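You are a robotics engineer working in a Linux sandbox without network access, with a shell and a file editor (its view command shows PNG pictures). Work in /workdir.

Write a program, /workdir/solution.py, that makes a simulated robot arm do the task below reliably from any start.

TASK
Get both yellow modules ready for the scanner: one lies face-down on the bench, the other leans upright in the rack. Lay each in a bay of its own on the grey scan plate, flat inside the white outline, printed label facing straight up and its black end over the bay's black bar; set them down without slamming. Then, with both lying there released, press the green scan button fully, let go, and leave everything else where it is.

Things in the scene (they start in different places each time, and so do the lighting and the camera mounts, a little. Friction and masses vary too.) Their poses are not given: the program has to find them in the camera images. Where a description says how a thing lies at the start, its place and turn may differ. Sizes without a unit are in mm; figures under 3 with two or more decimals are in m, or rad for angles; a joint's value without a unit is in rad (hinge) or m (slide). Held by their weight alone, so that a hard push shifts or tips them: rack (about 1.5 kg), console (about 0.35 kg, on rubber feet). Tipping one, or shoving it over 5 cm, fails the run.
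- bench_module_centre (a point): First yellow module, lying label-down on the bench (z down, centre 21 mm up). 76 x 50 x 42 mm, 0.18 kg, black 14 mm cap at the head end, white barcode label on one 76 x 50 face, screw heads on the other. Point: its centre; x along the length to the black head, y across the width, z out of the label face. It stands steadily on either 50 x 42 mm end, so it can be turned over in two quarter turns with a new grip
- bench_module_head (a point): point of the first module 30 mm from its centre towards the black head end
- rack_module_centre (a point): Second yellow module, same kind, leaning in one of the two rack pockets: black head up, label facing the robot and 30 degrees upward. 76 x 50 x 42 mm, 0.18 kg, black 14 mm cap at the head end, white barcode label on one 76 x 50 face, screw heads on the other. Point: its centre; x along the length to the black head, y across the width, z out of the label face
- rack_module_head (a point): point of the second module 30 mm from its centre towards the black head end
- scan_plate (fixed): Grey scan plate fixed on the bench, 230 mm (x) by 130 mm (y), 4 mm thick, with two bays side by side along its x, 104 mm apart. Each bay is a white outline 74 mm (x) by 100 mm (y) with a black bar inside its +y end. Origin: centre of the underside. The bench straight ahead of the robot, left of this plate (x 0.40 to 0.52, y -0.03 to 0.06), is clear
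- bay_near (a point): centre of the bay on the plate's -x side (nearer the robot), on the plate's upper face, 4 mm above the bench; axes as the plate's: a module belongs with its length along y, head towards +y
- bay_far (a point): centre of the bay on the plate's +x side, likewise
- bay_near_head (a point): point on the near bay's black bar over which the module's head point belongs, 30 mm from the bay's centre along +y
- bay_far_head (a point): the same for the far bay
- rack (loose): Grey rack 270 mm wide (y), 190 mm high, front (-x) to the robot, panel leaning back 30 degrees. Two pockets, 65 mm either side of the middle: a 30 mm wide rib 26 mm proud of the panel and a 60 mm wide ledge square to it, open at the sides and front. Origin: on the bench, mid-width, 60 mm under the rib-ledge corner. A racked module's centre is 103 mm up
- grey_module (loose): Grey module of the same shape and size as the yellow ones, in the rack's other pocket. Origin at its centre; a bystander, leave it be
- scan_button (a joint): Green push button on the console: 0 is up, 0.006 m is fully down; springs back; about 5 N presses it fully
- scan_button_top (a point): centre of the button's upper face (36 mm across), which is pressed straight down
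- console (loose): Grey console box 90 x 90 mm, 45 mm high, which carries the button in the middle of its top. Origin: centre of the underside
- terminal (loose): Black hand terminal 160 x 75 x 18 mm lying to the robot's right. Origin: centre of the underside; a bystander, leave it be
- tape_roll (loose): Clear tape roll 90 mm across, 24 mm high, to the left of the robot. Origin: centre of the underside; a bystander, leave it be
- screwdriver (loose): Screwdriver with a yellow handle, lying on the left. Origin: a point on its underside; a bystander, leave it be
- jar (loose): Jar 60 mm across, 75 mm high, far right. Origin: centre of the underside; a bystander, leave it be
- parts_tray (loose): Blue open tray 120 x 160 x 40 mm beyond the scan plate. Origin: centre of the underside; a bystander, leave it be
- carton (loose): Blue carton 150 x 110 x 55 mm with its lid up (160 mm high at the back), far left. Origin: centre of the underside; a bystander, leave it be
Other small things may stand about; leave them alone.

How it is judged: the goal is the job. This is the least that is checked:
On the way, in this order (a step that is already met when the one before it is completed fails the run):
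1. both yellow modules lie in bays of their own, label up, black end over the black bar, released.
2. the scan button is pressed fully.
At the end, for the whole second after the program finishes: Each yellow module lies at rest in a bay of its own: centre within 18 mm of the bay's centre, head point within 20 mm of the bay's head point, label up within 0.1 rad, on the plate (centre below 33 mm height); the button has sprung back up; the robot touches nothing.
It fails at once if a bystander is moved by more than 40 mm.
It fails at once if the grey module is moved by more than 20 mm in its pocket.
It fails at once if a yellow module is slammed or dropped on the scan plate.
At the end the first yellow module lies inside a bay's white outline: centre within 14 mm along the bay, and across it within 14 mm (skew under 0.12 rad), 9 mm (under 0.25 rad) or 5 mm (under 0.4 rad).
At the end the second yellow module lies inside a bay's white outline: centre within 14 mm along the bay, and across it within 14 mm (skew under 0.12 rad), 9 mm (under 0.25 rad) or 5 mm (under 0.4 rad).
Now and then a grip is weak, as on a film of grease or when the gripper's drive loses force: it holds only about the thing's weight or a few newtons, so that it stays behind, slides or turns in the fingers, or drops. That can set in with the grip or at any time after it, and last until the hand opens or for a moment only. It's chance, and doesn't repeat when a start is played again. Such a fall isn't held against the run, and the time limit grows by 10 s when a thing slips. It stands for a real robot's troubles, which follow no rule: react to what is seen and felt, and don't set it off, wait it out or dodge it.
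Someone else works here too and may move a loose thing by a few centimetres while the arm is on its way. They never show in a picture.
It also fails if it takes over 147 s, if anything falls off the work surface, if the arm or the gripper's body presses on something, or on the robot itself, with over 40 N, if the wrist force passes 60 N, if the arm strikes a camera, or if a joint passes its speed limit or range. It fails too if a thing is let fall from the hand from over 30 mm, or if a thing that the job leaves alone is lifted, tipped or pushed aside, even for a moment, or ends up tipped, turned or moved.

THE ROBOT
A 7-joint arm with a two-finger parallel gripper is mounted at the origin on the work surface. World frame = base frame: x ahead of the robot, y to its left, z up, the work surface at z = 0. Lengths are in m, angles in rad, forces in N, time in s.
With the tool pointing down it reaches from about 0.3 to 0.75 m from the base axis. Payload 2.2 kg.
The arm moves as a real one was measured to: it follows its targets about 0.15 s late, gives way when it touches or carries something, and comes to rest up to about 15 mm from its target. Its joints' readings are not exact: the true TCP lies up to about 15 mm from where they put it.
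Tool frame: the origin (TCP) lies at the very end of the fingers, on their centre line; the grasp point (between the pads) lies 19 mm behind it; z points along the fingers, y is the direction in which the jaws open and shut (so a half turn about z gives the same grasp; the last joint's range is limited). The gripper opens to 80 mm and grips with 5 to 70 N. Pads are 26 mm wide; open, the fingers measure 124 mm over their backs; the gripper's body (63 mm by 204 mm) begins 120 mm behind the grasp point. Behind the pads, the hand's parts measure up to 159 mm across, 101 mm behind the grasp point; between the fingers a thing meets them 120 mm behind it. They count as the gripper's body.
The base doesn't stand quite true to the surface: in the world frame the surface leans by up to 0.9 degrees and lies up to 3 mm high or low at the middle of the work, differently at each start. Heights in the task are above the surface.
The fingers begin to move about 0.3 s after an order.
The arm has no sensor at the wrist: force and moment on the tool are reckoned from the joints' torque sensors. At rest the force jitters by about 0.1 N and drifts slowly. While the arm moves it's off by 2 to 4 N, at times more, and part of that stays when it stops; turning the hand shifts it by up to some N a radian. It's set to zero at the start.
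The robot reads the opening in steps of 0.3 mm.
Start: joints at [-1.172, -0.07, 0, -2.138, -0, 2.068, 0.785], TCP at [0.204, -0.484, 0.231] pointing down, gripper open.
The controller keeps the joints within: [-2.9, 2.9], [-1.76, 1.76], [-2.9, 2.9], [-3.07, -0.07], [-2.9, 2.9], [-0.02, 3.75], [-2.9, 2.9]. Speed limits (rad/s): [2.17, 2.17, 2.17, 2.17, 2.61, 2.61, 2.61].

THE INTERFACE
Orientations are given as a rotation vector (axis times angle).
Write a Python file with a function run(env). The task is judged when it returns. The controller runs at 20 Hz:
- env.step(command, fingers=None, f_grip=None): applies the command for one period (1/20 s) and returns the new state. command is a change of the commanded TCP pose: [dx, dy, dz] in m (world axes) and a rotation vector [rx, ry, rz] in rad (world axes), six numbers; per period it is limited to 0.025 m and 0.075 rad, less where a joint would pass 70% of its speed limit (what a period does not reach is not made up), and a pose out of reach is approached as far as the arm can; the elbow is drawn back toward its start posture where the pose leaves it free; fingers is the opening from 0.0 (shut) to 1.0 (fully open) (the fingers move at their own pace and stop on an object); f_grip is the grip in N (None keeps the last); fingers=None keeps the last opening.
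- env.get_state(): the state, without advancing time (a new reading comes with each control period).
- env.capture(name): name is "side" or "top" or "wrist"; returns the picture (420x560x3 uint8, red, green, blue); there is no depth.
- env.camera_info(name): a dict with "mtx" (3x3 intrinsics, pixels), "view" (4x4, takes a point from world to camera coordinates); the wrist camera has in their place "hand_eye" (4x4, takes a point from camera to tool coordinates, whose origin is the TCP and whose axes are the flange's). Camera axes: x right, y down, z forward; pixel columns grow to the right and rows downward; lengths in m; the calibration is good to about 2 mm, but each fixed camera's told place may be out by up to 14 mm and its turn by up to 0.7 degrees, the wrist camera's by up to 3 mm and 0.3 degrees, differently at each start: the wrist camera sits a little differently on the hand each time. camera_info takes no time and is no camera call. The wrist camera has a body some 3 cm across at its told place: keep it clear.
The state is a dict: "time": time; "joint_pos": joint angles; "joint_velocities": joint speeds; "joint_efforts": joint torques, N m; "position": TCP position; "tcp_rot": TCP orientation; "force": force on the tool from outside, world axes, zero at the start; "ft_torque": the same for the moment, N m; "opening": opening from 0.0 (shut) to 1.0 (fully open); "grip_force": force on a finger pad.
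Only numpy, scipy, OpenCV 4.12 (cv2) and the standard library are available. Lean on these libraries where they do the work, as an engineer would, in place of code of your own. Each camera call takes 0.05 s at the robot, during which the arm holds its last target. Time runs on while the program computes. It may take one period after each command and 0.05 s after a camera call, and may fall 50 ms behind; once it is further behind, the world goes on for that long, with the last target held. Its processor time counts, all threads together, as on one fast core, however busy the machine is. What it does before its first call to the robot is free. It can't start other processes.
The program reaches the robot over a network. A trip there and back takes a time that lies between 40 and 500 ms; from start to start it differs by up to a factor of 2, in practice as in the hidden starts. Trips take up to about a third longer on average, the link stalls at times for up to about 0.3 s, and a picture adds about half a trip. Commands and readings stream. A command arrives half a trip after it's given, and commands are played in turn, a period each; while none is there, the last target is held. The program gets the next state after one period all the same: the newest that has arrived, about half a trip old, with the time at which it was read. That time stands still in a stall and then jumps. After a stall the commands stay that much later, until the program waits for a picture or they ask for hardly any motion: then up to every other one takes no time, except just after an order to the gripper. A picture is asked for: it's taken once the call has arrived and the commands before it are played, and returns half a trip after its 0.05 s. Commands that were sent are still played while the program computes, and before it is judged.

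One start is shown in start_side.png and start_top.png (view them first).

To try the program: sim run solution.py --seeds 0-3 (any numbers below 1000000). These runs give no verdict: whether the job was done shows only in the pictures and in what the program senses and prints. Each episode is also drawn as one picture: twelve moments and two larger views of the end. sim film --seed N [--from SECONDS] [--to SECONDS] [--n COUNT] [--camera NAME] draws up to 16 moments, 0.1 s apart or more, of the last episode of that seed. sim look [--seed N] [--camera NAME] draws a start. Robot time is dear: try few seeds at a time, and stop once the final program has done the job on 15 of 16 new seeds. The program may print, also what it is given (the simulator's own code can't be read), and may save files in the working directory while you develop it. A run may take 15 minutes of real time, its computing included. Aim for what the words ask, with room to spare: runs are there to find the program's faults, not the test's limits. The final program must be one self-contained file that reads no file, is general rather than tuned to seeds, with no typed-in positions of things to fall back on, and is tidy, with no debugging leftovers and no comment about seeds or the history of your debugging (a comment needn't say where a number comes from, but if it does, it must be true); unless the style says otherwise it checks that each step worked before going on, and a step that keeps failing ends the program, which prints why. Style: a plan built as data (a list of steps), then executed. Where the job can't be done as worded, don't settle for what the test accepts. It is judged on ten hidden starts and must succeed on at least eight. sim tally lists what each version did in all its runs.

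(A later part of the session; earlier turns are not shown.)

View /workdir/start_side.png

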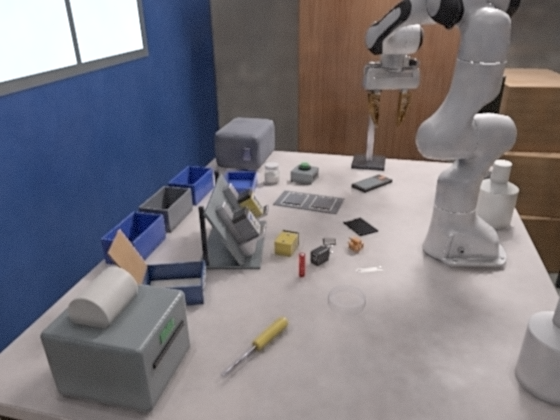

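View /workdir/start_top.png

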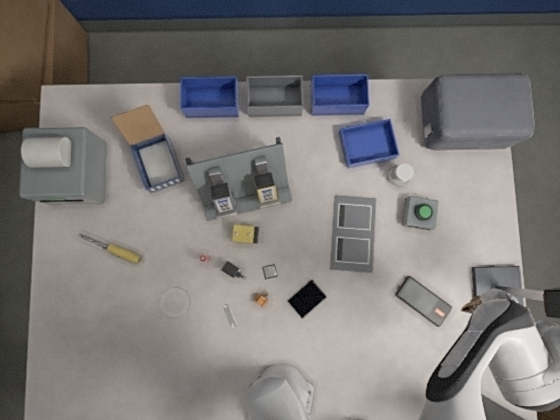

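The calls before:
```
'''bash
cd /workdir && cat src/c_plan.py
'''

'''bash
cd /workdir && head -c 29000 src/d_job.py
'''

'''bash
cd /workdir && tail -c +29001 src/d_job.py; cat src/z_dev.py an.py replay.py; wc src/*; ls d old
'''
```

```text

# ---------------------------------------------------------------- reach and clearance

def link_frames(joints):
    """The frames of the seven joints, then the tool's."""
    frames, frame = [], np.eye(4)
    for (a, d, quarters), angle in zip(LINKS, joints):
        c, s, ca, sa = np.cos(angle), np.sin(angle), 1 - abs(quarters), quarters
        frame = frame @ [[c, -s, 0, a], [s * ca, c * ca, -sa, -d * sa],
                         [s * sa, c * sa, ca, d * ca], [0, 0, 0, 1]]
        frames.append(frame)
    return np.array(frames + [frame @ FLANGE_TO_TOOL])


FLANGE_TO_TOOL = pose(turn("z", -np.pi / 4), (0, 0, TOOL_LENGTH))
DOWN = turn("x", np.pi)


def waypoint(tool):
    """A tool pose as position, lean (a level rotation vector) and yaw. The yaw is unwrapped
    about the middle of the last joint's range, so that interpolation keeps inside it."""
    axis = np.array([tool[1, 2], -tool[0, 2], 0])
    lean = axis * np.arccos(np.clip(-tool[2, 2], -1, 1)) / max(np.linalg.norm(axis), 1e-9)
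    upright = cv2.Rodrigues(-lean)[0] @ tool[:3, 0]
    middle = np.arctan2(tool[1, 3], tool[0, 3]) + np.pi / 4
    yaw = middle + (np.arctan2(upright[1], upright[0]) - middle + np.pi) % (2 * np.pi) - np.pi
    return np.array([*tool[:3, 3], *lean[:2], yaw])


def tool_pose(point):
    lean, yaw = (cv2.Rodrigues(np.array(v, float))[0] for v in ([*point[3:5], 0], [0, 0, point[5]]))
    return pose(lean @ yaw @ DOWN, point[:3])


def jacobian(frames, behind=0.0):
    """For the point that lies some way behind the TCP."""
    axes, point = frames[:7, :3, 2], frames[7, :3, 3] - behind * frames[7, :3, 2]
    return np.vstack([np.cross(axes, point - frames[:7, :3, 3]).T, axes.T])


def joint_change(joints, motion, seconds):
    """How the controller turns a small tool motion into joint motion."""
    matrix = jacobian(link_frames(joints))
    pull = seconds * ELBOW_PULL * (REST_JOINTS - joints)
    return pull + matrix.T @ np.linalg.solve(matrix @ matrix.T + 1e-4 * np.eye(6),
                                             motion - matrix @ pull)


def allowance(joints, directions):
    """What to add to a tool target to make up for the joints' offsets, and for their friction
    when they last turned in some directions."""
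    frames = link_frames(joints)
    at_flange = jacobian(frames, FLANGE_DEPTH)
    stiffness = at_flange.T @ FLANGE_STIFFNESS @ at_flange + JOINT_STIFFNESS
    held_back = np.linalg.solve(stiffness, JOINT_FRICTION * directions)
    return jacobian(frames) @ (held_back - JOINT_OFFSETS)


def solve_joints(tool):
    """The joints that the controller would take for a tool pose, or None if out of reach."""
    joints = REST_JOINTS.copy()
    joints[0] = np.arctan2(tool[1, 3], tool[0, 3])
    joints[6] += joints[0] - waypoint(tool)[5]
    for _ in range(20):
        error = twist(link_frames(joints)[7], tool)
        if np.linalg.norm(error) < 0.003:
            return joints
        change = joint_change(joints, error, 0.5)
        joints = joints + change / max(np.abs(change).max() / 0.5, 1)
    return None


@functools.cache
def hand_boxes(opening):
    """The hand's +y half as boxes: centre, half size, and clearance it may do without."""
    boxes = [(0, opening / 2 + thick / 2, -depth + 0.01, 0.013, thick / 2, 0.01, 0.012)
             for depth in np.arange(0.02, 0.13, 0.02) for thick in [min(0.43 * depth, 0.04)]]
    boxes += [(0, 0, -0.13, 0.02, 0.08, 0.012, 0),             # finger carriages
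              (0, 0, -0.175, 0.032, 0.102, 0.036, 0),          # body
              (0.06, 0, -0.19, 0.028, 0.025, 0.025, 0),        # camera
              (0, 0, -0.29, 0.048, 0.048, 0.08, 0)]            # last link
    return np.array(boxes)


MODULE_BOX = np.array([(0, 0, 0, *MODULE_HALF, 0.008)])
MODULE_POINTS = box_points(-MODULE_HALF, MODULE_HALF, 0.013)


def clearance(frame, boxes, obstacles):
    """The least gap between obstacle points and boxes that are mirrored in a frame's y."""
    local = (obstacles - frame[:3, 3]) @ frame[:3, :3]
    local[:, 1] = np.abs(local[:, 1])
    low, high = (boxes[:, :3] - boxes[:, 3:6]).min(0), (boxes[:, :3] + boxes[:, 3:6]).max(0)
    local = local[((local > low - 0.04) & (local < high + 0.04)).all(1)]
    outside = np.maximum(np.abs(local[:, None] - boxes[:, :3]) - boxes[:, 3:6], 0)
    gaps = np.sqrt((outside ** 2).sum(-1))
    return np.min(gaps + np.minimum(boxes[:, 6], 2 * gaps), initial=0.04)


def hand_gap(tool, obstacles, opening, held_with=None):
    """The clearance of the hand, and of the module that it holds."""
    gap = clearance(tool, hand_boxes(opening), obstacles)
    if held_with is None:
        return gap
    return min(gap, clearance(tool @ np.linalg.inv(held_with), MODULE_BOX, obstacles))


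def rack_points(rack):
    """The rack as obstacle points: foot, rear posts, panel, and each pocket's rib and ledge."""
    upright = [box_points((-0.045, -0.135, 0), (0.125, 0.135, 0.008), 0.02),
               box_points((0.11, -0.135, 0.18), (0.125, 0.135, 0.19))]
    leaning = [box_points((-0.04, -0.135, -0.026), (0.165, 0.135, -0.026))]
    for y in (-POCKET_Y, POCKET_Y):
        leaning += [box_points((0, y - 0.015, 0), (0.135, y + 0.015, 0)),
                    box_points((0, y - 0.03, -0.026), (0, y + 0.03, 0.056))]
    leaning = transform(pose(RACKED, (0, 0, 0.06)), np.vstack(leaning))
    return transform(rack, np.vstack(upright + [leaning]))


def clutter_points(view, known_hulls):
    """Obstacle points for the dark or coloured things in the top picture, other than known ones.
    The picture has no depth, so their heights go by colour and size."""
    hue, saturation, _ = cv2.split(cv2.cvtColor(view.rgb, cv2.COLOR_RGB2HSV))
    coloured = (saturation > 0.24) & (view.grey > 0.15)
    heights = np.where(coloured | (view.grey < 0.4), 0.03, 0)
    heights[coloured & (hue > 190)] = 0.055                              # blue boxes
    reddish = np.uint8((saturation > 0.15) & (view.grey > 0.3) & (abs(hue - 180) > 166))
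    heights[cv2.dilate(reddish, np.ones((3, 3))) > 0] = 0.07             # an upright red cell
    for pixels in blobs(coloured & (hue > 15) & (hue < 37), least_area=450):
        heights[pixels[:, 1], pixels[:, 0]] = 0.16                       # the carton's lid
    heights[view.mask(known_hulls, margin=4)] = 0
    heights[cv2.morphologyEx(np.uint8(heights > 0), cv2.MORPH_OPEN, np.ones((2, 2))) == 0] = 0
    points = np.vstack([view.cast(np.argwhere(heights >= height)[:, ::-1], height)
                        for height in (0.03, 0.055, 0.07, 0.115, 0.16)])
    points = points[(np.abs(points[:, :2] - (0.5, 0)) < (0.33, 0.55)).all(1)]
    points = points[np.unique(np.floor(points / 0.014), axis=0, return_index=True)[1]]
    return np.vstack([points, points[points[:, 2] < 0.04] - (0, 0, 0.02)])


# ---------------------------------------------------------------- planning

GRIP_SETBACK = 0.014          # of the grasp point from a module's centre, to keep the tips up
MAX_LEAN = np.radians(59)
WANTED_GAP = 0.035
ONE_STEP = 10.0               # the cost of a pick or a put


@dataclass
class Step:
    """One entry of the plan. The action is the name of the Job method that carries it out."""
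    action: str
    module: str = ""
    grip: np.ndarray = None   # pick: the tool's pose in the module's frame
    place: str = ""           # put: a bay, or the turning spot
    pose: np.ndarray = None   # put: the module's pose there

    def __str__(self):
        return " ".join(filter(None, [self.action, self.module, self.place and "-> " + self.place]))


def make_grips():
    """Grips across a module's width or thickness, from all round."""
    grips = []
    for jaw, degrees in itertools.product([*np.eye(3)[1:], *-np.eye(3)[1:]], range(5, 360, 10)):
        approach = Rotation.from_rotvec(jaw * degrees, degrees=True).apply((1, 0, 0))
        grips.append(pose(np.column_stack([np.cross(jaw, approach), jaw, approach]),
                          approach * (GRASP_POINT - GRIP_SETBACK)))
    return np.array(grips)


GRIPS = make_grips()
SPOT_TURNS = np.concatenate([yawed(RESTING_FACES[4:], range(0, 360, 15)),
                             yawed(RESTING_FACES[:4], range(0, 360, 45))])


def turning_spots(floor):
    """Poses in which a module can be set down on the clear patch of bench for a new grip."""
    (near, right), (far, left) = CLEAR_PATCH
    places = grid(np.linspace(near + 0.02, far - 0.04, 3), [right + 0.033, left - 0.033])
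    return [pose(r, (*xy, floor + half_height(r))) for xy in places for r in SPOT_TURNS]


def hover_height(module):
    return half_height(module) + 0.04


def grip_width(grip):
    return 2 * np.abs(grip[:3, 1]) @ MODULE_HALF


def best_opening(module, grip, obstacles):
    """How far to open round a module, less than fully where it is tight, and the clearance."""
    def gap(opening):
        return min(hand_gap(raised(module @ grip, up), obstacles, opening)
                   for up in (0, hover_height(module)))

    wide_gap, narrow = gap(MAX_OPENING), round(grip_width(grip) + 0.02, 3)
    if wide_gap < 0.03 and (narrow_gap := gap(narrow)) > wide_gap + 0.003:
        return narrow, narrow_gap
    return MAX_OPENING, wide_gap


def hand_cost(module, grip, obstacles):
    """What it costs, in clearance and reach, to take or leave a module with a grip."""
    tool = module @ grip
    gap = best_opening(module, grip, obstacles)[1]
    joints = solve_joints(tool) if gap > 0.003 and -tool[2, 2] > np.cos(MAX_LEAN + 0.1) else None
    if joints is None:
        return np.inf
    slack = np.min([joints - JOINT_RANGE[0], JOINT_RANGE[1] - joints])
    if slack < 0.06:
        return np.inf
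    wrist = link_frames(joints)[4, :3, 3]
    gap = min(gap, wrist[2] - 0.09, np.linalg.norm(obstacles - wrist, axis=1).min() - 0.09)
    return (20 * (max(WANTED_GAP - gap, 0) / 0.025) ** 3 + 60 * max(0.25 - slack, 0) ** 2
            + 40 * max(abs(wrist[1]) - 0.48, 0))


def plan_moves(name, module, held_with, bay, plate, obstacles):
    """The cheapest picks and puts that bring a module into a bay, and their cost.

    Resting poses and grips are the nodes of a graph; an edge joins those that go together.
    The costly checks are only made on the edges of what is so far the shortest path.
    If the module is in the hand, held_with is its grip and the path starts from there.
    """
    floor = plate[2, 3] - PLATE_THICKNESS
    rests = np.array([bay_pose(plate, bay), *turning_spots(floor)]
                     + ([module] if held_with is None else []))
    grips = GRIPS if held_with is None else np.array([*GRIPS, held_with])
    ups = rests[:, 2, :3] @ grips[:, :3, :3]             # world z in the tool: grip, rest, axis
    grip_ids, rest_ids = np.nonzero((-ups[..., 2] > np.cos(MAX_LEAN)) & (abs(ups[..., 1]) < 0.3))
    lean = np.arccos(np.clip(-ups[grip_ids, rest_ids, 2], -1, 1))
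    facing = np.einsum("nij,nj->ni", rests[rest_ids, :2, :3], grips[grip_ids, :3, 0])
    yaw_off = np.abs(np.angle((facing @ (1, 1j)) * np.exp(-1.4j)))
    # Standing head up, a module shows little but its cap to a camera on the hand's upper side.
    poor_view = (rests[rest_ids, 2, 0] > 0.95) * (ups[grip_ids, rest_ids, 0] > 0) * np.cos(lean)
    costs = (ONE_STEP + 0.7 * (lean / (np.pi / 4)) ** 4 + 0.6 * yaw_off + 4 * poor_view
             + 3 * rests[rest_ids, 0, 3])
    grip_nodes = len(rests) + grip_ids
    edge_of = {ends: edge for edge, ends in enumerate(zip(rest_ids.tolist(), grip_nodes.tolist()))}
    size = len(rests) + len(grips)
    start = len(rests) - 1 if held_with is None else size - 1
    checked = set()
    while True:
        graph = csr_matrix((costs, (rest_ids, grip_nodes)), (size, size))
        totals, onward = dijkstra(graph, directed=False, indices=0, return_predecessors=True)
        if not np.isfinite(totals[start]):
            return None, np.inf
        path = [start]
        while path[-1] != 0:
            path.append(int(onward[path[-1]]))
        unchecked = {edge_of[min(ends), max(ends)] for ends in zip(path, path[1:])} - checked
        if not unchecked:
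            break
        for edge in unchecked:
            rest, grip = rests[rest_ids[edge]], grips[grip_ids[edge]]
            if rest_ids[edge] != start and clearance(rest, MODULE_BOX, obstacles) < 0.02:
                costs[rest_ids == rest_ids[edge]] = np.inf
            else:
                costs[edge] += hand_cost(rest, grip, obstacles)
        checked |= unchecked
    return [Step("pick", name, grip=grips[node - len(rests)]) if node >= len(rests) else
            Step("put", name, place="turning spot" if node else bay, pose=rests[node])
            for node in path[1:]], totals[start]


def trajectory(points, speed, spin=1.0, ramp=8):
    """Waypoints, one per period, along a chain of waypoints, with eased ends and corners."""
    points = np.array(points)
    legs = np.diff(points, axis=0)
    times = np.maximum(np.linalg.norm(legs[:, :3], axis=1) / speed,
                       np.linalg.norm(legs[:, 3:], axis=1) / spin)
    times = np.concatenate([[0], np.cumsum(times + 1e-6)])
    clock = np.arange(-ramp, np.ceil(times[-1] / PERIOD) + ramp) * PERIOD
    window = np.hanning(ramp + 2)[1:-1]
    columns = [np.convolve(np.interp(clock, times, column), window / window.sum(), "valid")
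               for column in points.T]
    return np.transpose(columns)[1:]


def plan_route(start, goal, obstacles, opening, held_with=None):
    """The lowest of a few routes between two tool poses that keeps clear of the obstacles."""
    def gap(point):
        return hand_gap(tool_pose(point), obstacles, opening, held_with)

    first, last = waypoint(start), waypoint(goal)
    enough = min(WANTED_GAP, gap(first), gap(last)) - 0.004
    speed = 0.35 if held_with is None else 0.28
    routes = []
    for rise, pull in sorted(itertools.product((0, 0.03, 0.06, 0.1, 0.15), (0, 0.04, 0.08)), key=sum):
        over = np.array([first, (first + last) / 2, last])
        over[1, :2] *= 1 - pull / np.linalg.norm(over[1, :2])
        if rise:
            over[:, 2] = np.maximum(over[:, 2], min(first[2], last[2]) + rise)
        route = trajectory([first, *over, last], speed)
        routes.append((min(map(gap, route[::2])), route))
        if routes[-1][0] >= enough:
            break
    return max(routes, key=lambda item: item[0])[1]
```

```text

# ---------------------------------------------------------------- the arm

CREEP_SPEED = 0.02
TOUCH_FORCE = 4.0


class Arm:
    """Streams poses to the controller, with an allowance for the joints' errors. The readings
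    arrive late and the arm rests a little off its target, so fine moves start from rest."""

    def __init__(self, env):
        self.env = env
        self.state = env.get_state()
        self.sent = self.pose()                          # the target, less the allowance
        self.joints = self.state["joint_pos"] + JOINT_OFFSETS        # predicted for that target
        self.directions = np.zeros(7)                    # in which they last turned
        self.allowance = allowance(self.joints, self.directions)
        self.opening = MAX_OPENING
        self.held_width = None
        self.trips = []                                  # network round trips, s

    def pose(self):
        return link_frames(self.state["joint_pos"] + JOINT_OFFSETS)[7]

    def width(self):
        return self.state["opening"] * MAX_OPENING

    def velocity(self):
        return jacobian(link_frames(self.state["joint_pos"]))[:3] @ self.state["joint_velocities"]

    def lag(self):
        """Periods from giving a command to reading its effect."""
        return round((np.median(self.trips) + 0.2) / PERIOD)

    def send(self, tool):
        motion = twist(self.sent, tool)
        change = joint_change(self.joints, motion, PERIOD)
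        self.joints += change
        self.directions = np.clip(self.directions + np.clip(change / 0.001, -0.5, 0.5), -1, 1)
        before, self.allowance = self.allowance, allowance(self.joints, self.directions)
        self.state = self.env.step(motion + self.allowance - before,
                                   fingers=self.opening / MAX_OPENING, f_grip=GRIP_FORCE)
        self.sent = tool
        if self.held_width and self.width() < self.held_width - 0.01:
            self.held_width = None
            raise StepFailed("the module slipped out of the fingers")

    def wait(self, periods):
        for _ in range(periods):
            self.send(self.sent)

    def wait_until(self, condition, seconds):
        for _ in range(round(seconds / PERIOD)):
            if condition():
                return True
            self.wait(1)
        return False

    def settle(self):
        self.wait(self.lag())
        self.wait_until(lambda: np.linalg.norm(self.velocity()) < 0.008, 1.0)

    def follow(self, route, force_limit=25.0):
        """Run along a route, slower where a joint would near its speed limit. On meeting
        something, back off the way the arm came."""
        def at(index):
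            return tool_pose([np.interp(index, range(len(route)), column) for column in route.T])

        unloaded = np.array(self.state["force"])
        trail, index = [self.sent], 0.0
        while index < len(route) - 1:
            change = joint_change(self.joints, twist(self.sent, at(index + 1)), PERIOD)
            index += 1 / np.clip(np.max(abs(change) / (0.5 * SPEED_LIMITS * PERIOD)), 1, 5)
            trail.append(at(index))
            self.send(trail[-1])
            unloaded += 0.02 * (self.state["force"] - unloaded)
            if np.linalg.norm(self.state["force"] - unloaded) > force_limit:
                for tool in trail[::-1][1:self.lag() + 5]:
                    self.send(tool)
                raise StepFailed("the hand met something")

    def corrected(self, tool):
        """The waypoint to send so that the arm, now at rest, ends up at a pose."""
        return waypoint(tool) + waypoint(self.sent) - waypoint(self.pose())

    def descend(self, tool, speed=0.1):
        """From rest, line up over a pose and go straight down to it."""
        first, last = waypoint(self.sent), self.corrected(tool)
        lined_up = last.copy()
        lined_up[2] = first[2] - min(0.015, (first[2] - last[2]) / 2)
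        self.follow(trajectory([first, lined_up, last], speed, ramp=6), force_limit=14)

    def rise(self, height):
        self.follow(trajectory([waypoint(self.sent), waypoint(raised(self.sent, height))], 0.1))

    def creep(self, tool, depth, force):
        """From rest, line up over a pose and creep down, to at most some depth below it, until
        something stops the tool and pushes back with a force. Returns whether anything did."""
        first, last = waypoint(self.sent), self.corrected(raised(tool, -depth))
        unloaded, stride, felt = self.state["force"][2], CREEP_SPEED * PERIOD, 0
        for period in range(1, round((first[2] - last[2]) / stride) + 2 * self.lag()):
            point = first + (last - first) * min(period / 5, 1)
            point[2] = max(first[2] - period * stride, last[2])
            self.send(tool_pose(point))
            push = self.state["force"][2] - unloaded
            stopped = period > self.lag() and self.velocity()[2] > -0.4 * CREEP_SPEED
            felt = felt + 1 if push > (force if stopped else force + 6) else 0
            if felt == 2:
                return True
        return False

    def touch_down(self, tool, depth):
        """Creep down until a surface is felt, then take back all but 2 mm of the push."""
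        droop = self.sent[2, 3] - self.pose()[2, 3]
        if not self.creep(tool, depth, TOUCH_FORCE):
            raise StepFailed("no surface was felt under the module")
        excess = max(self.pose()[2, 3] + droop - self.sent[2, 3] - 0.002, 0)
        for _ in range(4):
            self.send(raised(self.sent, excess / 4))

    def grip(self, width):
        self.opening = 0.0
        closed = self.wait_until(lambda: self.state["grip_force"] > 0.7 * GRIP_FORCE
                                 or self.width() < width - 0.01, 2.2)
        if not closed or abs(self.width() - width) > 0.006:
            raise StepFailed(f"the grip is wrong: {1000 * self.width():.0f} mm wide, "
                             f"{self.state['grip_force']:.0f} N")
        self.held_width = width

    def open(self, opening):
        self.opening, self.held_width = opening, None
        if not self.wait_until(lambda: self.width() > opening - 0.01, 3.0):
            raise StepFailed("the fingers don't open")

    def picture(self, name):
        before = self.env.get_state()["time"]
        image = self.env.capture(name)
        self.state = self.env.get_state()
        self.trips.append(np.clip((self.state["time"] - before - PERIOD) / 1.5, 0.05, 0.7))
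        return image

    def look_from_above(self):
        info = self.env.camera_info("top")
        return View(self.picture("top"), info["mtx"], np.linalg.inv(info["view"]))

    def wrist_camera(self, tool):
        """The arguments for a Camera, were the tool at a pose."""
        info = self.env.camera_info("wrist")
        finger = FINGER_OUTLINE + (0, self.width() / 2, 0)
        return (info["mtx"], tool @ info["hand_eye"],
                [transform(tool, finger * (1, side, 1)) for side in (1, -1)])

    def look(self):
        """The wrist camera's view, once the arm has come to rest."""
        self.wait(7)
        image = self.picture("wrist")
        self.joints = self.state["joint_pos"] + JOINT_OFFSETS
        if not alike(self.pose(), self.sent, 0.015, 4):      # the controller cut a move short
            self.sent = self.pose()
        return View(image, *self.wrist_camera(self.pose()))


# ---------------------------------------------------------------- the job

RACK_MODULE, BENCH_MODULE = "rack module", "bench module"
ANY_RESTING = yawed(RESTING_FACES, range(0, 360, 15))
FACE_DOWN = yawed([LABEL_DOWN], range(0, 360, 15))
ANY_RACKED = yawed([RACKED], range(-45, 46, 15))
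AHEAD = np.array([*CLEAR_PATCH.mean(0), 0])          # the middle of the work
PRESS_FORCE = 9.0


def is_racked(module):
    return 0.6 < module[2, 0] < 0.95


def bay_of(module, plate):
    """The bay in whose outline a module lies flat, label up and head over the bar, or None."""
    for bay in BAY_X:
        offset = np.linalg.inv(bay_pose(plate, bay)) @ module
        corners = transform(offset, box_corners(MODULE_HALF))
        inside = (np.abs(corners[:, :2]) < BAY_HALF[::-1] - 0.003).all()
        if inside and offset[0, 0] > 0.98 and offset[2, 2] > np.cos(0.1):
            return bay
    return None


def vantage(point, height, yaw=None):
    """A tool pose from which the wrist camera sees a point clear of the fingers."""
    rotation = turn("z", np.arctan2(point[1], point[0]) if yaw is None else yaw)
    return pose(rotation @ DOWN, point + rotation @ (-0.03, 0, height))


class Job:
    """What is known of the scene, the plan that follows from it, and the steps' actions."""

    def __init__(self, env):
        self.arm = Arm(env)
        self.surveys = ["survey_bench", "survey_plate", "survey_rack"]       # still to be made
        self.top_view = self.plate = self.button = self.rack = self.grey_module = None
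        self.top_error = np.zeros(3)         # from the top camera's places to the arm's
        self.clutter = np.zeros((0, 3))
        self.modules = {}                    # name: pose when last seen
        self.bays = {}                       # name: bay, once it lies there
        self.lost = None                     # name of a module that isn't where it was
        self.held = self.held_with = None    # name and grip of the module in the hand
        self.done = False

    def make_plan(self):
        """The steps still to do, as far as they can be told from what is known."""
        if self.surveys:
            return [Step(survey) for survey in self.surveys]
        if self.lost:
            return [Step("search", self.lost)]
        names = sorted((name for name in (RACK_MODULE, BENCH_MODULE) if name not in self.bays),
                       key=lambda name: name != self.held)
        free = [bay for bay in BAY_X if bay not in self.bays.values()]
        options = [self.plan_transfers(names, bays) for bays in itertools.permutations(free)]
        steps, cost = min(options, key=lambda option: option[1])
        if not np.isfinite(cost):
            self.lost = None if self.held else names[0]          # have another look at it
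            raise StepFailed("there is no way to a bay that keeps the hand clear")
        return steps + [Step("inspect"), Step("press")]

    def plan_transfers(self, names, bays):
        steps, total, modules = [], 0.0, dict(self.modules)
        for name, bay in zip(names, bays):
            module = modules.pop(name)
            moves, cost = plan_moves(name, module, self.held_with if name == self.held else None,
                                     bay, self.plate, self.obstacles(modules.values()))
            if moves is None:
                return [], np.inf
            steps, total = steps + moves, total + cost
            modules[name] = bay_pose(self.plate, bay)
        return steps, total

    def clear_up(self):
        """After a failed step, leave the hand either holding its module or open and lifted."""
        arm = self.arm
        if self.held and not arm.held_width:
            self.modules[self.held] = arm.pose() @ np.linalg.inv(self.held_with)
            self.lost, self.held, self.held_with = self.held, None, None
        if not self.held and arm.opening == 0 and arm.width() > 0.01:
            arm.open(MAX_OPENING)
        if self.plate is not None:
            arm.rise(max(self.floor() + 0.1 - arm.sent[2, 3], 0.01))

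    # What is where.

    def floor(self):
        return self.plate[2, 3] - PLATE_THICKNESS

    def obstacles(self, modules):
        points = [self.clutter] + [transform(module, MODULE_POINTS) for module in modules]
        points.append(self.button + box_points((-0.05, -0.05, -0.04), (0.05, 0.05, 0), 0.02))
        if self.rack is not None:
            points += [rack_points(self.rack), transform(self.grey_module, MODULE_POINTS)]
        return np.vstack(points)

    def others(self, name):
        return [module for other, module in self.modules.items() if other != name]

    def modules_in(self, view, near=AHEAD, within=0.55, expected=None):
        """The modules in a view, however they lie."""
        heights = np.concatenate([half_height(ANY_RESTING), [RACK_MODULE_HEIGHT] * len(ANY_RACKED)])
        return find_modules(view, np.concatenate([ANY_RESTING, ANY_RACKED]),
                            self.floor() + heights, near, within, expected)

    def see_module(self, view, name):
        """Find a module again near where it was; failing that it counts as lost."""
        expected = self.modules[name]
        found = self.modules_in(view, expected[:3, 3], 0.07, expected)
        if not found:
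            self.lost = name
            raise StepFailed("the module isn't where it was")
        module = self.modules[name] = min(found, key=lambda m: difference(m, expected)[0])
        if is_racked(module):
            self.rack, self.grey_module = find_rack(view, module) or (self.rack, self.grey_module)
        return module

    def see_held(self, view):
        """Measure the grip on the module in the hand. Returns whether it has changed."""
        expected = np.linalg.inv(self.held_with)
        rotations = turn("y", np.radians(np.arange(0, 360, 10))) @ expected[:3, :3]
        found = find_modules(view.relative_to(self.arm.pose()), rotations, expected[2, 3],
                             expected[:3, 3], 0.05, expected, in_hand=True)
        if not found:
            raise StepFailed("the module in the hand can't be made out")
        self.held_with = np.linalg.inv(found[0])
        return not alike(found[0], expected, 0.006, 6)

    def see_plate(self, view, within=0.025):
        """Refresh the plate's pose, and that of the modules on it. Returns whether it showed."""
        modules = list(self.modules.values())
        if self.held:
            modules = self.others(self.held) + [self.arm.pose() @ np.linalg.inv(self.held_with)]
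        plate = fit_plate(view, self.plate, modules, within)
        if plate is not None:
            self.plate = plate
            self.modules.update({name: bay_pose(plate, bay) for name, bay in self.bays.items()})
        return plate is not None

    def travel(self, tool):
        opening = self.arm.held_width or MAX_OPENING
        self.arm.follow(plan_route(self.arm.sent, tool, self.obstacles(self.others(self.held)),
                                   opening, self.held_with))

    def over_plate(self):
        return vantage(self.plate[:3, 3], 0.17, np.arctan(self.plate[1, 0] / self.plate[0, 0]))

    def over_bay(self, target):
        """A tool pose over a bay from which its outline shows past the module in the hand."""
        hover = raised(target @ self.held_with, hover_height(target))
        others = self.others(self.held)
        obstacles = self.obstacles(others)

        def merit(tool):
            camera = Camera(*self.arm.wrist_camera(tool))
            shown = camera.open_pixels(others + [tool @ np.linalg.inv(self.held_with)])
            lines = np.bincount(open_bay_lines(camera, shown, self.plate)[2], minlength=2)
            gap = hand_gap(tool, obstacles, self.arm.held_width, self.held_with)
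            return min(gap, 0.025), min(*lines, 17)

        return max((shifted(hover, along * target[:3, 0])
                    for along in (0, 0.015, -0.015, 0.03, -0.03, 0.045)), key=merit)

    # The steps.

    def survey_bench(self, _):
        view = self.top_view = self.arm.look_from_above()
        self.plate = search_plate(view)
        buttons = find_button(view, BUTTON_HEIGHT)
        modules = find_modules(view, FACE_DOWN, MODULE_HALF[2], AHEAD, 0.55)
        if self.plate is None or not buttons or not modules:
            raise StepFailed("the top camera doesn't show plate, button and bench module")
        self.button, self.modules[BENCH_MODULE] = buttons[0], modules[0]
        self.surveys.pop(0)

    def survey_plate(self, _):
        self.travel(self.over_plate())
        rough = self.plate
        if not self.see_plate(self.arm.look(), within=0.045):
            raise StepFailed("the wrist camera doesn't show the bays")
        self.top_error = self.plate[:3, 3] - rough[:3, 3]
        self.button = self.button + self.top_error
        self.modules[BENCH_MODULE] = shifted(self.modules[BENCH_MODULE], self.top_error)
        self.surveys.pop(0)

    def survey_rack(self, _):
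        height = self.floor() + RACK_MODULE_HEIGHT
        for x, y in ((0, 0.03), (-0.05, -0.03), (0.08, 0.08)):
            self.travel(pose(turn("y", -0.35) @ DOWN, AHEAD + (x, y, self.floor() + 0.28)))
            view = self.arm.look()
            racked = find_modules(view, ANY_RACKED, height, AHEAD + (0, 0, height), 0.4)
            if racked and (found := find_rack(view, racked[0])):
                break
        else:
            raise StepFailed("the wrist camera doesn't show the rack's two modules")
        self.modules[RACK_MODULE], (self.rack, self.grey_module) = racked[0], found
        known = [rack_points(self.rack), transform(self.plate, box_corners([*PLATE_HALF, 0]))]
        known += [transform(module, box_corners(MODULE_HALF + 0.004))
                  for module in self.modules.values()]
        self.clutter = self.top_error + clutter_points(
            self.top_view, [points - self.top_error for points in known])
        rough = self.modules[BENCH_MODULE]
        closer = find_modules(view, FACE_DOWN, rough[2, 3], rough[:3, 3], 0.06, rough)
        self.modules[BENCH_MODULE] = closer[0] if closer else rough
        self.surveys.pop(0)

    def search(self, step):
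        """Look for a lost module: where it was last, where the top camera hints, then around."""
        def unknown(modules):
            return [m for m in modules if not any(alike(m, other, 0.035)
                                                  for other in self.others(step.module))]

        self.arm.opening = MAX_OPENING
        last = self.modules[step.module][:3, 3]
        places = [last + (x, y, 0) for x, y in ((0, 0), (-0.1, -0.12), (-0.1, 0.12), (0.06, 0))]
        for place in places[:]:
            for hinted in (False, True):
                reach = np.linalg.norm(place[:2])
                place = np.array([*place[:2] * np.clip(reach, 0.36, 0.65) / reach, self.floor()])
                self.travel(vantage(place, 0.23))
                if found := unknown(self.modules_in(self.arm.look())):
                    self.modules[step.module], self.lost = found[0], None
                    return
                hints = [] if hinted else unknown(
                    [shifted(m, self.top_error) for m in self.modules_in(self.arm.look_from_above())])
                if not hints:
                    break
                place = hints[0][:3, 3]
        raise StepFailed("the module is nowhere to be seen")

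    def pick(self, step):
        arm, name, grip = self.arm, step.module, step.grip
        planned = self.modules[name]
        arm.opening = best_opening(planned, grip, self.obstacles(self.others(name)))[0]
        self.travel(raised(planned @ grip, hover_height(planned)))
        module = self.see_module(arm.look(), name)
        costs = [hand_cost(m, grip, self.obstacles(self.others(name))) for m in (planned, module)]
        if not alike(module, planned, 0.03, 15) or costs[1] > costs[0] + ONE_STEP / 2:
            raise StepFailed("the module lies otherwise than planned")

        arm.descend(raised(module @ grip, 0.008))
        closer = self.see_module(arm.look(), name)
        if not alike(closer, module, 0.012, 10):
            raise StepFailed("the module has moved")
        arm.descend(closer @ grip, speed=0.05)
        arm.grip(grip_width(grip))
        # The pads square and centre the module across the jaws; the rest stays as it lay.
        x, _, z = transform(np.linalg.inv(arm.pose()), closer[:3, 3])
        self.held, self.held_with = name, np.linalg.inv(pose(grip[:3, :3].T, (x, 0, z)))

        arm.rise(hover_height(closer))
        if self.see_held(arm.look()):
            self.set_down(closer, gap=0.006)
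            self.see_module(arm.look(), name)
            raise StepFailed("the module slid in the fingers, so it was put back")

    def put(self, step):
        arm, name, in_bay = self.arm, step.module, step.place in BAY_X
        target = bay_pose(self.plate, step.place) if in_bay else step.pose
        for _ in range(3):
            self.travel(self.over_bay(target) if in_bay else
                        raised(target @ self.held_with, hover_height(target)))
            view = arm.look()
            slid = self.see_held(view)
            measured = in_bay and self.see_plate(view)
            if measured:
                target = bay_pose(self.plate, step.place)
            if not slid:
                break
            if hand_cost(target, self.held_with, self.obstacles(self.others(name))) > 2 * ONE_STEP:
                raise StepFailed("the module turned in the fingers")
        self.set_down(target, gap=0.008 if measured else 0.018)

        view = arm.look()
        module = self.see_module(view, name)
        if in_bay:
            self.see_plate(view, within=0.01)
            if bay_of(module, self.plate) != step.place:
                raise StepFailed("the module isn't lying properly in its bay")
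            self.bays[name] = step.place
        elif not alike(module, target, 0.03, 15):
            raise StepFailed("the module isn't standing as it was set down")

    def set_down(self, target, gap):
        """Lower the held module to a gap above a pose, feel for the surface, let go and lift."""
        arm, tool = self.arm, target @ self.held_with
        opening = best_opening(target, self.held_with, self.obstacles(self.others(self.held)))[0]
        arm.descend(raised(tool, gap), speed=0.08)
        arm.settle()
        arm.touch_down(tool, gap + 0.012)
        self.modules[self.held] = arm.pose() @ np.linalg.inv(self.held_with)
        self.held = self.held_with = None
        arm.open(opening)
        arm.rise(hover_height(target))

    def inspect(self, _):
        self.arm.opening = MAX_OPENING
        self.travel(self.over_plate())
        view = self.arm.look()
        if not self.see_plate(view):
            raise StepFailed("the wrist camera doesn't show the bays")
        for name, bay in list(self.bays.items()):
            del self.bays[name]
            module = self.see_module(view, name)
            if bay_of(module, self.plate) != bay:
                raise StepFailed(f"the {name} isn't lying properly in its bay")
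            self.bays[name] = bay
            offset = np.linalg.inv(bay_pose(self.plate, bay)) @ module
            print(f"{name}: in the {bay}, {1000 * offset[0, 3]:+.1f} mm along, "
                  f"{1000 * offset[1, 3]:+.1f} mm across, {offset[1, 0]:+.3f} rad skew")

    def press(self, _):
        arm = self.arm
        arm.opening = 0.0
        for _ in range(3):
            self.travel(vantage(self.button, 0.06))
            found = find_button(arm.look(), self.button[2])
            if not found:
                raise StepFailed("the wrist camera doesn't show the button")
            before, self.button = self.button, found[1]
            if np.linalg.norm(self.button - before) < 0.02:
                break
        tool = pose(vantage(self.button, 0)[:3, :3], self.button)
        arm.descend(raised(tool, 0.016))
        arm.settle()
        unloaded = arm.state["force"][2]
        felt = arm.creep(tool, 0.035, PRESS_FORCE)
        arm.settle()
        force, tip = arm.state["force"][2] - unloaded, arm.pose()[:3, 3] - self.button
        arm.rise(0.08)
        on_button = np.linalg.norm(tip[:2]) < 0.01 and abs(tip[2] + BUTTON_TRAVEL) < 0.014
        if not (felt and on_button and force > PRESS_FORCE):
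            raise StepFailed(f"the button didn't go down as it should ({force:.0f} N)")
        arm.settle()
        print(f"button: pressed with {force:.0f} N, {-1000 * tip[2]:.0f} mm down, and let go")
        self.done = True


MOST_FAILURES = 4


def run(env):
    job, failures = Job(env), Counter()
    while not job.done:
        step = Step("plan")
        try:
            for step in job.make_plan():
                print(f"{job.arm.state['time']:5.1f} s  {step}")
                getattr(job, step.action)(step)
                failures[step.action, step.module] = 0
        except StepFailed as failure:
            failures[step.action, step.module] += 1
            print(f"{job.arm.state['time']:5.1f} s  {step} failed: {failure}")
            if failures[step.action, step.module] >= MOST_FAILURES:
                print(f"Giving up: '{step}' keeps failing: {failure}")
                return
            job.clear_up()
    print(f"{job.arm.state['time']:5.1f} s  done")
```

```text

# ---- development logging
import pickle, time as _t, traceback
_run = run
class _Env:
    def __init__(s, env): s.e=env; s.log=[]; s.pics=[]; s.job=None; s.marks=[]
    def step(s, c, fingers=None, f_grip=None):
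        st=s.e.step(c,fingers=fingers,f_grip=f_grip); s.log.append((st,s.job.arm.sent,fingers)); return st
    def get_state(s): return s.e.get_state()
    def camera_info(s,n): return s.e.camera_info(n)
    def capture(s,n):
        im=s.e.capture(n); s.pics.append([n,im,s.e.get_state(),s.e.camera_info(n),[]]); return im
def run(env):
    E=_Env(env); g=globals()
    init=Job.__init__
    def ini(self,e): E.job=self; init(self,e)
    Job.__init__=ini
    def wrap(name):
        f=g[name]
        def w(*a,**k):
            t=_t.process_time(); r=f(*a,**k)
            E.pics[-1][4].append((name,a[0].frame,a[1:],k,r,_t.process_time()-t)); return r
        g[name]=w
    for n in('find_modules','fit_plate','find_button','find_rack'): wrap(n)
    mp=Job.make_plan
    def mk(self):
        t=_t.process_time(); r=mp(self)
        E.marks.append(('plan',self.arm.state['time'],_t.process_time()-t,[dict(s.__dict__) for s in r],{k:copy.copy(v) for k,v in self.__dict__.items() if k not in('arm','top_view')})); return r
    Job.make_plan=mk
    cr=Arm.creep
    def creep(self,tool,*a):
        i=len(E.log); r=cr(self,tool,*a); E.marks.append(('creep',i,len(E.log),tool,r)); return r
    Arm.creep=creep
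    try: _run(E)
    except Exception: print(traceback.format_exc())
    finally:
        fn='/workdir/d/r_%d.pkl'%(int(_t.time()*1000)%10**9)
        try: E.capture('top')
        except BaseException: pass
        pickle.dump((E.log,E.pics,E.marks),open(fn,'wb')); print(fn,'lag',E.job.arm.lag())
import sys,pickle,glob
from solution import *
from show import *
from vt import draw
np.set_printoptions(precision=1,suppress=True,linewidth=220)
def tp(s): return link_frames(s['joint_pos']+JOINT_OFFSETS)[7]
def mkview(p):
    n,im,s,i,_=p
    if n!='wrist': return View(im,i['mtx'],np.linalg.inv(i['view']))
    T=tp(s);return View(im,i['mtx'],T@i['hand_eye'],[transform(T,(FINGER_OUTLINE+(0,s['opening']*.04,0))*(1,sd,1)) for sd in (1,-1)])
def fmt(m): return '%s %s'%(m[:3,3]*1e3,Rotation.from_matrix(m[:3,:3]).as_euler('yxz',degrees=True))
if __name__=='__main__':
  log,pics,marks=pickle.load(open(sys.argv[1],'rb'))
  t0,t1=(float(sys.argv[2]),float(sys.argv[3])) if len(sys.argv)>2 else (0,999)
  out=[];lab=[]
  for p in pics:
    n,im,s,i,calls=p
    if not t0<=s['time']<=t1: continue
    v=mkview(p);o=im.copy();print('%.1f'%s['time'],n,'tool',waypoint(tp(s))*np.r_[[1e3]*3,[57.3]*3],'op %.1f F %.0f'%(s['opening']*80,s['grip_force']))
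    for name,cam,a,k,r,dt in calls:
        v.frame=cam
        if name=='find_modules':
            held=k.get('in_hand')
            print('      mod',len(a[0]),'held' if held else '','%.2fs'%dt,[fmt(m) for m in r], ("exp "+fmt(e)) if (e:=k.get("expected",a[4] if len(a)>4 else None)) is not None else "")
            for m in r: draw(o,v,m)
        if name=='fit_plate':
            print('      plate',None if r is None else fmt(r))
            if r is not None:
                for q in v.project(transform(r,BAY_LINES[0])): cv2.circle(o,tuple(q.round().astype(int)),1,(255,0,255))
        if name=='find_button': print('      btn',r and (r[0]*1e3,r[1]*1e3))
    out.append(o[20:400,70:490] if n=='wrist' else o[20:400,70:490]);lab.append('%.1f'%s['time'])
  montage(out[:16],4,'m.png',lab[:16])
  if len(out)>16: montage(out[16:32],4,'m3.png',lab[16:32])
  L=[l for l in log if t0<=l[0]['time']<=t1]
  t=np.array([l[0]['time'] for l in L]);P=np.array([tp(l[0])[:3,3] for l in L]);C=np.array([l[1][:3,3] for l in L])
  plot(t,[('z',np.clip(np.c_[P[:,2],C[:,2]],0,.12)),('xy err',np.clip((P-C)[:,:2]*1e3,-20,20)),('F',[l[0]['force'] for l in L]),('open, grip',[(l[0]['opening']*80,l[0]['grip_force']) for l in L]),('qd',[l[0]['joint_velocities'] for l in L])],'m2.png')
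from an import *
import time
for fn in sys.argv[1:]:
  log,pics,marks=pickle.load(open(fn,'rb'));print(fn)
  for p in pics:
    v=mkview(p)
    for name,cam,a,k,r,dt in p[4]:
        v.frame=cam
        k={x:y for x,y in k.items() if x in('expected','in_hand')}
        if name=='find_modules' and len(a)>4 and np.ndim(a[4])==1:
            k=dict(in_hand=True,expected=a[5] if isinstance(a[5],np.ndarray) else None);a=a[:4]
        t=time.time();n=globals()[name](v,*a,**k);t=time.time()-t
        if name=='find_modules':
            if len(n)!=len(r) or any(not alike(x,y,.003,3) for x,y in zip(n,r)): print(' %.1f'%p[2]['time'],len(a[0]),[fmt(x) for x in r],'->',[fmt(x) for x in n])
        if name=='fit_plate':
            if (n is None)!=(r is None) or (n is not None and not alike(n,r,.002,1)): print(' %.1f plate'%p[2]['time'],r is not None and fmt(r),'->',n is not None and fmt(n))
        if name=='find_button' and p[0]=='wrist': print(' btn',r[1]*1e3,n[1]*1e3)
  143   725  5376 src/a_head.py
  406  2667 21969 src/b_vision.py
  300  1831 14321 src/c_plan.py
  522  2527 24734 src/d_job.py
   40   115  1721 src/z_dev.py
 1411  7865 68121 total
d:
layouts.pkl
p0_21650900.pkl
p1.pkl
r_223976654.pkl
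r_223984234.pkl
r_223999800.pkl
r_224070454.pkl

old:
r_222949816.pkl
r_223384687.pkl
r_223423762.pkl
r_223622807.pkl
r_223624362.pkl
r_223629156.pkl
r_223633713.pkl
```

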